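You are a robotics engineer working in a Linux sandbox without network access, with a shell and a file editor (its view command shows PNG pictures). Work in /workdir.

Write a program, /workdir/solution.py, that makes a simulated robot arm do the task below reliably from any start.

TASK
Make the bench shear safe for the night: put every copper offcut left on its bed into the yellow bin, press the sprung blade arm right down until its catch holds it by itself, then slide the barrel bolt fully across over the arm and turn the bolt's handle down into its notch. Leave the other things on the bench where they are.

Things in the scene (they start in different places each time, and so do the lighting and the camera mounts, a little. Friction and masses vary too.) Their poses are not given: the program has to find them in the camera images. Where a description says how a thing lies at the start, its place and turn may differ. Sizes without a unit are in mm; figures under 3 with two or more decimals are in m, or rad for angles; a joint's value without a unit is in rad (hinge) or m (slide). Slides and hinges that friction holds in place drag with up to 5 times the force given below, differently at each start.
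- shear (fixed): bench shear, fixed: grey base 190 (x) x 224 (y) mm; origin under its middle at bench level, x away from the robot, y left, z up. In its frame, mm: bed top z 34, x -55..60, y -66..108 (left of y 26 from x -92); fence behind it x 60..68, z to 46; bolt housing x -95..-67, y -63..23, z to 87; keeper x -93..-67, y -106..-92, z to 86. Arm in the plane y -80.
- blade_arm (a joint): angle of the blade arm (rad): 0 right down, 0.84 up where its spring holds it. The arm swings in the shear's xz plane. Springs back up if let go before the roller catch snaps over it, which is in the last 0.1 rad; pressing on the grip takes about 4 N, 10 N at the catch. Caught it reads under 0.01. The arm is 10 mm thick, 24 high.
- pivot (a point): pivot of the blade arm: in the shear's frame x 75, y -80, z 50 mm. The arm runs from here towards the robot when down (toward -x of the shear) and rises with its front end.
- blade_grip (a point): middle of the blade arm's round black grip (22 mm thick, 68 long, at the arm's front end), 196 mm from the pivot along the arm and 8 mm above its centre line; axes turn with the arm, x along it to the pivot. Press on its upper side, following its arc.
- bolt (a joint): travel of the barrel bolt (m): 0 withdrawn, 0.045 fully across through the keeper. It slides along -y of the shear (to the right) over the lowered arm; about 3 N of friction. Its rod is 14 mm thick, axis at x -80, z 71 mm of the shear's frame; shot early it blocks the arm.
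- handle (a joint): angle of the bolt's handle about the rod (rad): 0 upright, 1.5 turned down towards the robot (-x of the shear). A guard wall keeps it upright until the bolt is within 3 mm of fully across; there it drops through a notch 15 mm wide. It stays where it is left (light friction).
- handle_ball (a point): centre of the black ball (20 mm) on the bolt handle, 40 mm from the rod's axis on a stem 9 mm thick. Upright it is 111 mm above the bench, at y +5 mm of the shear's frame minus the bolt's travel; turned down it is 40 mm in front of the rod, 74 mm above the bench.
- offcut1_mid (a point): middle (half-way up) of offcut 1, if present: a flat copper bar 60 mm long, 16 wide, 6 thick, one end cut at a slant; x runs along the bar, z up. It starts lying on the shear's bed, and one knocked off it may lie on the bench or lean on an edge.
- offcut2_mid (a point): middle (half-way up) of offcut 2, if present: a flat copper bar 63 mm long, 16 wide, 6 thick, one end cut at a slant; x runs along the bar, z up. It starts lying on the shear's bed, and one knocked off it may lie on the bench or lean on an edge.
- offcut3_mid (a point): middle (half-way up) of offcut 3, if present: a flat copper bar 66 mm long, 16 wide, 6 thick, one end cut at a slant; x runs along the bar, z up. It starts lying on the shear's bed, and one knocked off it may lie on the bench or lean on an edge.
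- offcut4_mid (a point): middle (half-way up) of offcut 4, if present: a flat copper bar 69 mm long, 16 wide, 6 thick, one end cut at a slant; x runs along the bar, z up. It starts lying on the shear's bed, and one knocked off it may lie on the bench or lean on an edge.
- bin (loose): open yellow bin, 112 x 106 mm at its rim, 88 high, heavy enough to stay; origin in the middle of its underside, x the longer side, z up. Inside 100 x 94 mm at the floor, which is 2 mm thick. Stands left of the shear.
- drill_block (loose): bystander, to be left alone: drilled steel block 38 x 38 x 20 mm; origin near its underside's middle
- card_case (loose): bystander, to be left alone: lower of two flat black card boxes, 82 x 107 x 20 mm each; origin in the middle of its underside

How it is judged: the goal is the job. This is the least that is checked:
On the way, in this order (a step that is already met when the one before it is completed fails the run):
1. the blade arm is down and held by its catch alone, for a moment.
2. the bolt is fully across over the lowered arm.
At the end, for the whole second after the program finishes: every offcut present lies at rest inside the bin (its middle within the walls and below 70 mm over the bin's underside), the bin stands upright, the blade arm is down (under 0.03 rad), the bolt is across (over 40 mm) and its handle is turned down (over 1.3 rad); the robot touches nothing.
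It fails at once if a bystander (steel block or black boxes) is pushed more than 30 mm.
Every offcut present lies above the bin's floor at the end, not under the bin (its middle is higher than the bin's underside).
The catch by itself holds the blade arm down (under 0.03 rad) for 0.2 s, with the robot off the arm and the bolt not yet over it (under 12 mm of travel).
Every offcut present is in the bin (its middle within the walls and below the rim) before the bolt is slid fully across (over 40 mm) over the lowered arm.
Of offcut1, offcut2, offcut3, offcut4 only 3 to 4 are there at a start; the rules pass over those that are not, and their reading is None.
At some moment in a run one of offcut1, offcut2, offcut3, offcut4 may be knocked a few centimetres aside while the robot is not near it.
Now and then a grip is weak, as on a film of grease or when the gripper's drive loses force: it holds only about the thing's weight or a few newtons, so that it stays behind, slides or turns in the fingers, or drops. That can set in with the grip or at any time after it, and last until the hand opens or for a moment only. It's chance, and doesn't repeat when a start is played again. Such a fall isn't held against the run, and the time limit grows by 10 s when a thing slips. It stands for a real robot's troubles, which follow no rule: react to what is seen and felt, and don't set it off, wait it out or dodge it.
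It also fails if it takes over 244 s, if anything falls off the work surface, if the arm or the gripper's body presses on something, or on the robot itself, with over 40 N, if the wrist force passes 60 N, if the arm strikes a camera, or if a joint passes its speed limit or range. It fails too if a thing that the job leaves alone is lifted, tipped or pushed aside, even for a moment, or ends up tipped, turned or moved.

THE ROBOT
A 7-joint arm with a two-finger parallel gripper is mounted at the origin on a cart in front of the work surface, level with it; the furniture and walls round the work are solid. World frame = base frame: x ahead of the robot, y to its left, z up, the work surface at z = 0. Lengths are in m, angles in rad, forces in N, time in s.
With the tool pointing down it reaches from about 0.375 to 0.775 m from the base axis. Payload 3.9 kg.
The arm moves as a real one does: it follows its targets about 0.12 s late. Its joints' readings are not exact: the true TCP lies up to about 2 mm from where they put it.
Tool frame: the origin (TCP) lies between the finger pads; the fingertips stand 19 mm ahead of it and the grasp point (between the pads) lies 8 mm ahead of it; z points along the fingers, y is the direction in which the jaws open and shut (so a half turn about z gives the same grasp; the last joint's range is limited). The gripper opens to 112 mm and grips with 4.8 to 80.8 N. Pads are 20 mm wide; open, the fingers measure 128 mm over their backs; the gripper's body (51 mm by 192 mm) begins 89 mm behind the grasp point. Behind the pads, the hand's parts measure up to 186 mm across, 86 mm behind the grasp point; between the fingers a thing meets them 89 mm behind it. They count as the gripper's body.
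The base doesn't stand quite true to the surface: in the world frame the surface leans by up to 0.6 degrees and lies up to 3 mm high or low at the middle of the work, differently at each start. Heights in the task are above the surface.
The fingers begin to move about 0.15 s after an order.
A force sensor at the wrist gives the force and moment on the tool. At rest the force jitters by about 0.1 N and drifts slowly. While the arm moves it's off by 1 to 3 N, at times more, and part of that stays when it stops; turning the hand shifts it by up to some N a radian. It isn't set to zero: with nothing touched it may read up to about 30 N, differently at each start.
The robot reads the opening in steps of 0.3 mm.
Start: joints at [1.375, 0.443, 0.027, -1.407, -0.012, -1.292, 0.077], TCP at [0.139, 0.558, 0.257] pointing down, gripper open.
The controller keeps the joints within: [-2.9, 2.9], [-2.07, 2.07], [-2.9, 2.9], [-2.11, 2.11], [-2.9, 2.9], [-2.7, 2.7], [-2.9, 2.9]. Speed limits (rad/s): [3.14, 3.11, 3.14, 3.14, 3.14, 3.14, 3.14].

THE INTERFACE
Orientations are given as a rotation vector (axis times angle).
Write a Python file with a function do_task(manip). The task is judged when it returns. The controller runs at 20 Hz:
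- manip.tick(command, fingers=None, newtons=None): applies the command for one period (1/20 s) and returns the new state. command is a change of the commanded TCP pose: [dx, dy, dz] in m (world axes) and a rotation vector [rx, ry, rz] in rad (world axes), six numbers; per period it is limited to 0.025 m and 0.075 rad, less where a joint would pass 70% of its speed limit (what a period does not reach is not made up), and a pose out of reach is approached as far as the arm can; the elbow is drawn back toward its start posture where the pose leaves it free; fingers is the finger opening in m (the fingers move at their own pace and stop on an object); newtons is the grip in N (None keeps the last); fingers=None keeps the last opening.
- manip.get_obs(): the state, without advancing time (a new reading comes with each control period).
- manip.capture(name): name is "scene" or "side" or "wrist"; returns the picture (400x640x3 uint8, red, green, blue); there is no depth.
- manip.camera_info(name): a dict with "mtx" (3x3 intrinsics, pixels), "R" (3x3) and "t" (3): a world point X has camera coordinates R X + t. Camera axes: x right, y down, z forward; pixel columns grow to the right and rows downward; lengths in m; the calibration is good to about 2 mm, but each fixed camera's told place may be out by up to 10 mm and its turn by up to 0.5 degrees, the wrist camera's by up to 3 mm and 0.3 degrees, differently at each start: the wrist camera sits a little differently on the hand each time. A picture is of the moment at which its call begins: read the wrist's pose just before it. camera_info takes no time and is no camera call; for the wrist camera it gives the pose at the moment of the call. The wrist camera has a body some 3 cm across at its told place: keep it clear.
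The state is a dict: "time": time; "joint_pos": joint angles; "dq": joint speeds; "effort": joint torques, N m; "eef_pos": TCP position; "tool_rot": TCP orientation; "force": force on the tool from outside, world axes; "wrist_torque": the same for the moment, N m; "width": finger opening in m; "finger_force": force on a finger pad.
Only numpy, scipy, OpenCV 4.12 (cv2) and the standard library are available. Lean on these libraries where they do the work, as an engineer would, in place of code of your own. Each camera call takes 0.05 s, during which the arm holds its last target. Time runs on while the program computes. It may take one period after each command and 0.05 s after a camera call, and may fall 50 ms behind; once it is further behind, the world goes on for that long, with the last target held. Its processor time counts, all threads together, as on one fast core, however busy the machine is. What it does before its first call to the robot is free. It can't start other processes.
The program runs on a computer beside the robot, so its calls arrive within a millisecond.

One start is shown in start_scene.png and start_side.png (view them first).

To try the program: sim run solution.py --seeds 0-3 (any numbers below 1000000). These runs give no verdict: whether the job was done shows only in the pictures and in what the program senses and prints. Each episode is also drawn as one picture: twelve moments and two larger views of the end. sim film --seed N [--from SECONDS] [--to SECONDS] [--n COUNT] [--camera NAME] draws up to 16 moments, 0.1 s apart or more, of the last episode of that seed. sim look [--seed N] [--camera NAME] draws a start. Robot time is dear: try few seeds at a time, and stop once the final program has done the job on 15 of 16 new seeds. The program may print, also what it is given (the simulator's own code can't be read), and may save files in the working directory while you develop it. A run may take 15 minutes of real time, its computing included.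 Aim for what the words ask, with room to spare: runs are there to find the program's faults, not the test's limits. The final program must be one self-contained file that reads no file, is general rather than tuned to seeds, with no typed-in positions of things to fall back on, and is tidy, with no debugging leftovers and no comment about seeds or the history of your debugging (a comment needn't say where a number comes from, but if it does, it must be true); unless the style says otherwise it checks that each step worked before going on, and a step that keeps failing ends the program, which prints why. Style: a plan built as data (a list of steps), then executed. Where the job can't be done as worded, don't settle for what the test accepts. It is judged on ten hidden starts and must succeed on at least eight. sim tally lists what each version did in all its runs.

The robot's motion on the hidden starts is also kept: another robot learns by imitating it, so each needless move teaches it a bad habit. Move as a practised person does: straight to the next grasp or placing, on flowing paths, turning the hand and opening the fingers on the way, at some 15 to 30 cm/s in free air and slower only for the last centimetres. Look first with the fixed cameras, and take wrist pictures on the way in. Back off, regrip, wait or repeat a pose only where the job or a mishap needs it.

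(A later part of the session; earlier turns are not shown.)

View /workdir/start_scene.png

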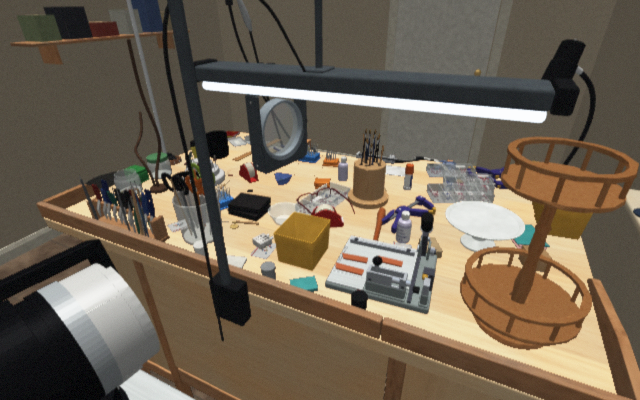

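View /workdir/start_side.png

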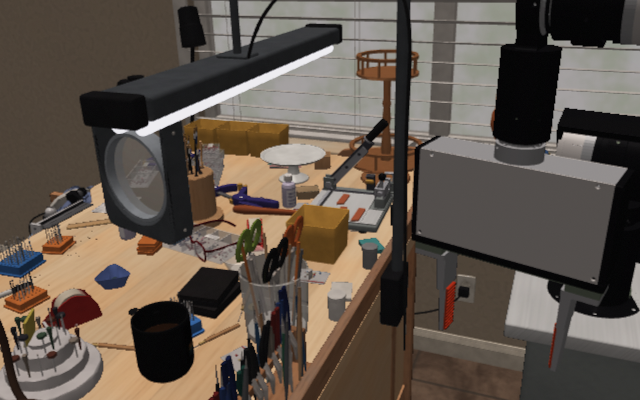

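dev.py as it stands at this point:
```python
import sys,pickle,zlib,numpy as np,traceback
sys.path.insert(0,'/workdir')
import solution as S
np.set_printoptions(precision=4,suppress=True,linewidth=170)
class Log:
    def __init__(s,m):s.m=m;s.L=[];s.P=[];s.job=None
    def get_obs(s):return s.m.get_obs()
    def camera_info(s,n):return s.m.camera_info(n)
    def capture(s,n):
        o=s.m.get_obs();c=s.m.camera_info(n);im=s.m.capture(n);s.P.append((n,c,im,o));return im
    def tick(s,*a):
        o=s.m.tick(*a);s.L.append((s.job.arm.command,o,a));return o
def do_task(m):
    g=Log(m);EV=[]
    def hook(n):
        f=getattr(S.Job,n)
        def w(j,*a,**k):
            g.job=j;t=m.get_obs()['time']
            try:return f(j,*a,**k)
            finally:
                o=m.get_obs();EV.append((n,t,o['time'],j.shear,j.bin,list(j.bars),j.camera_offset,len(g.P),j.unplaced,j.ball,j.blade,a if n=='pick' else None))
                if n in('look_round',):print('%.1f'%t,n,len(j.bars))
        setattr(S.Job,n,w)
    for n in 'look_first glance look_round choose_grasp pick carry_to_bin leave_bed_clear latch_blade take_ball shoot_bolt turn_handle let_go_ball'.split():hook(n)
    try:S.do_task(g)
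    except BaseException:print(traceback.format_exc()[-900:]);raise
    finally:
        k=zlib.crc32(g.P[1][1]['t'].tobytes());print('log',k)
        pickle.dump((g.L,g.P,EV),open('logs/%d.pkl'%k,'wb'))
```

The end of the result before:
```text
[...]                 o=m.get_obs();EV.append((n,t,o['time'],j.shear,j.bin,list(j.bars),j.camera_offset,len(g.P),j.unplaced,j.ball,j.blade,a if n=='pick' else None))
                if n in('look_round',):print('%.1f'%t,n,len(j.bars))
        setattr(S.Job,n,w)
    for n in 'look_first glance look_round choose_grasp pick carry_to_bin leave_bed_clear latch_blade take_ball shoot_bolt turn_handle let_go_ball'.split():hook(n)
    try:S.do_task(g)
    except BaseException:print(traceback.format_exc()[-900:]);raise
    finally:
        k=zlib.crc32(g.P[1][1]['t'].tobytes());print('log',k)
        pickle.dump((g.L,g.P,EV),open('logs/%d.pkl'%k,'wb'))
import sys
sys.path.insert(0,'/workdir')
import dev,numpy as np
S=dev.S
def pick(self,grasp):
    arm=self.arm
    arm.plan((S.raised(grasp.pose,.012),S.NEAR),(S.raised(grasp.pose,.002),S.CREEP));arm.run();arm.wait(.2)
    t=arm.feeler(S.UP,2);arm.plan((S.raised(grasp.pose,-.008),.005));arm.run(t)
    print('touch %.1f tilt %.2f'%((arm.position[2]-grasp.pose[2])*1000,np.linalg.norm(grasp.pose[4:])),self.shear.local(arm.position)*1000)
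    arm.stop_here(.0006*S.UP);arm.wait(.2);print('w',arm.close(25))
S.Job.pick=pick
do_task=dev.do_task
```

```bash
cd /workdir && sed -n '888,942p' solution.py; cp solution.py v4.py; sim run dev.py --seeds 7,11,12,13 2>&1 | grep -v drawn
```

```text
                index, cost = self.safest(arm.command, poses[batch], costs[batch])
                if cost < lowest:
                    best, lowest = rows[batch[index]], cost
        if best is None:
            raise Failure('there is no room for the hand at an offcut')
        load = hand_rotation(best[:6]).inv().apply(self.shear.world(bar.ends) - best[:3])
        return Grasp(best[:6], best[6], best[7], load)

    def reach_for_offcut(self):
        """Come down over the next offcut, checking on the way that it still lies there."""
        arm = self.arm
        bar = max(self.bars, key=lambda bar: bar.middle[1] - 0.2 * bar.middle[0])
        grasp, planned_on = self.choose_grasp(bar), self.shear
        route = self.route_to(grasp.pose, grasp.opening, lift=(0, 0.06))
        arm.fingers(grasp.opening)
        arm.plan((route, FAST), (raised(grasp.pose, 0.025), NEAR))
        arm.run(lambda: np.linalg.norm(arm.position - route[-1, :3]) < 0.03 or not arm.queue)
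        self.glance()
        now = min(self.bars, key=lambda b: np.linalg.norm(b.middle - bar.middle), default=None)
        if now is None or np.linalg.norm(now.middle - bar.middle) > 0.004 \
                or abs(wrap(now.yaw - bar.yaw, np.pi)) > 0.08:
            return None, None
        shift = self.shear.world(now.middle) - planned_on.world(bar.middle)
        return now, grasp._replace(pose=grasp.pose + np.r_[shift, 0, 0, 0])

    def pick(self, grasp):
        """Go down until the fingertips all but touch what the offcut lies on, and close."""
        arm = self.arm
        goal = raised(grasp.pose, -self.extra_depth)
        arm.plan((raised(grasp.pose, 0.01), NEAR), (goal, CREEP))
        arm.run(lambda: arm.position[2] < grasp.pose[2] + 0.02)
        touched = arm.feeler(UP, 4)
        arm.run(touched)
        arm.wait(0.3, lambda: touched() or arm.position[2] < goal[2] + 0.0012)
        if touched():
            arm.stop_here(0.0006 * UP)
            if arm.position[2] > grasp.pose[2] + 0.0025:
                raise Failure('a fingertip landed on something at the offcut')
        if not 0.004 < arm.close(25) < grasp.width + 0.006:
            raise Failure('the fingers did not close on the offcut')

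    def carry_to_bin(self, grasp):
        """Carry the offcut into the bin's mouth, the wrist leaning away from the lamp."""
        arm = self.arm
        held, start = arm.width, arm.setpoint
        tilts = np.array(list(itertools.product((0.1, 0.2, 0.3, 0.4, 0.5), (-0.1, -0.2, -0.3, -0.4))))
        goals = np.c_[np.zeros((len(tilts), 3)), np.full(len(tilts), start[3]), tilts]
        goals[:, :3] = self.bin.world(mm(0, 0, 72)) - hand_rotation(goals).apply(grasp.load.mean(0))
        best, cost = self.safest(start, goals, np.linalg.norm(tilts - start[4:], axis=1))
        if np.isinf(cost):
            raise Failure('the arm cannot reach the bin past the lamp')
        goal = goals[best]
        load = np.r_[grasp.load, [[0, 0, TIP + 0.025]]]         # it may swing down in the fingers
        route = self.route_to(goal, held, (0.04, 0), load)
        arm.plan((route[0], NEAR), (route, FAST), (goal, NEAR))
seed 7: ran (28.95 s)
  peaks (forces smoothed over 0.04 s; joint_speed as a share of its limit): {'wrist_N': 15.95, 'joint_speed': 0.35}
  printed:
    Done: offcuts binned, blade arm latched, bolt across, handle down.
    log 2425465130
seed 11: ran (33.35 s)
  peaks (forces smoothed over 0.04 s; joint_speed as a share of its limit): {'wrist_N': 26.0, 'joint_speed': 0.35}
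  printed:
    Done: offcuts binned, blade arm latched, bolt across, handle down.
    log 4044077859
seed 12: ran (32.25 s)
  peaks (forces smoothed over 0.04 s; joint_speed as a share of its limit): {'wrist_N': 16.41, 'joint_speed': 0.35}
  printed:
    Done: offcuts binned, blade arm latched, bolt across, handle down.
    log 3906336030
seed 13: ran (28.55 s)
  peaks (forces smoothed over 0.04 s; joint_speed as a share of its limit): {'wrist_N': 17.95, 'joint_speed': 0.34}
  printed:
    Done: offcuts binned, blade arm latched, bolt across, handle down.
    log 2702859139
4 run
```

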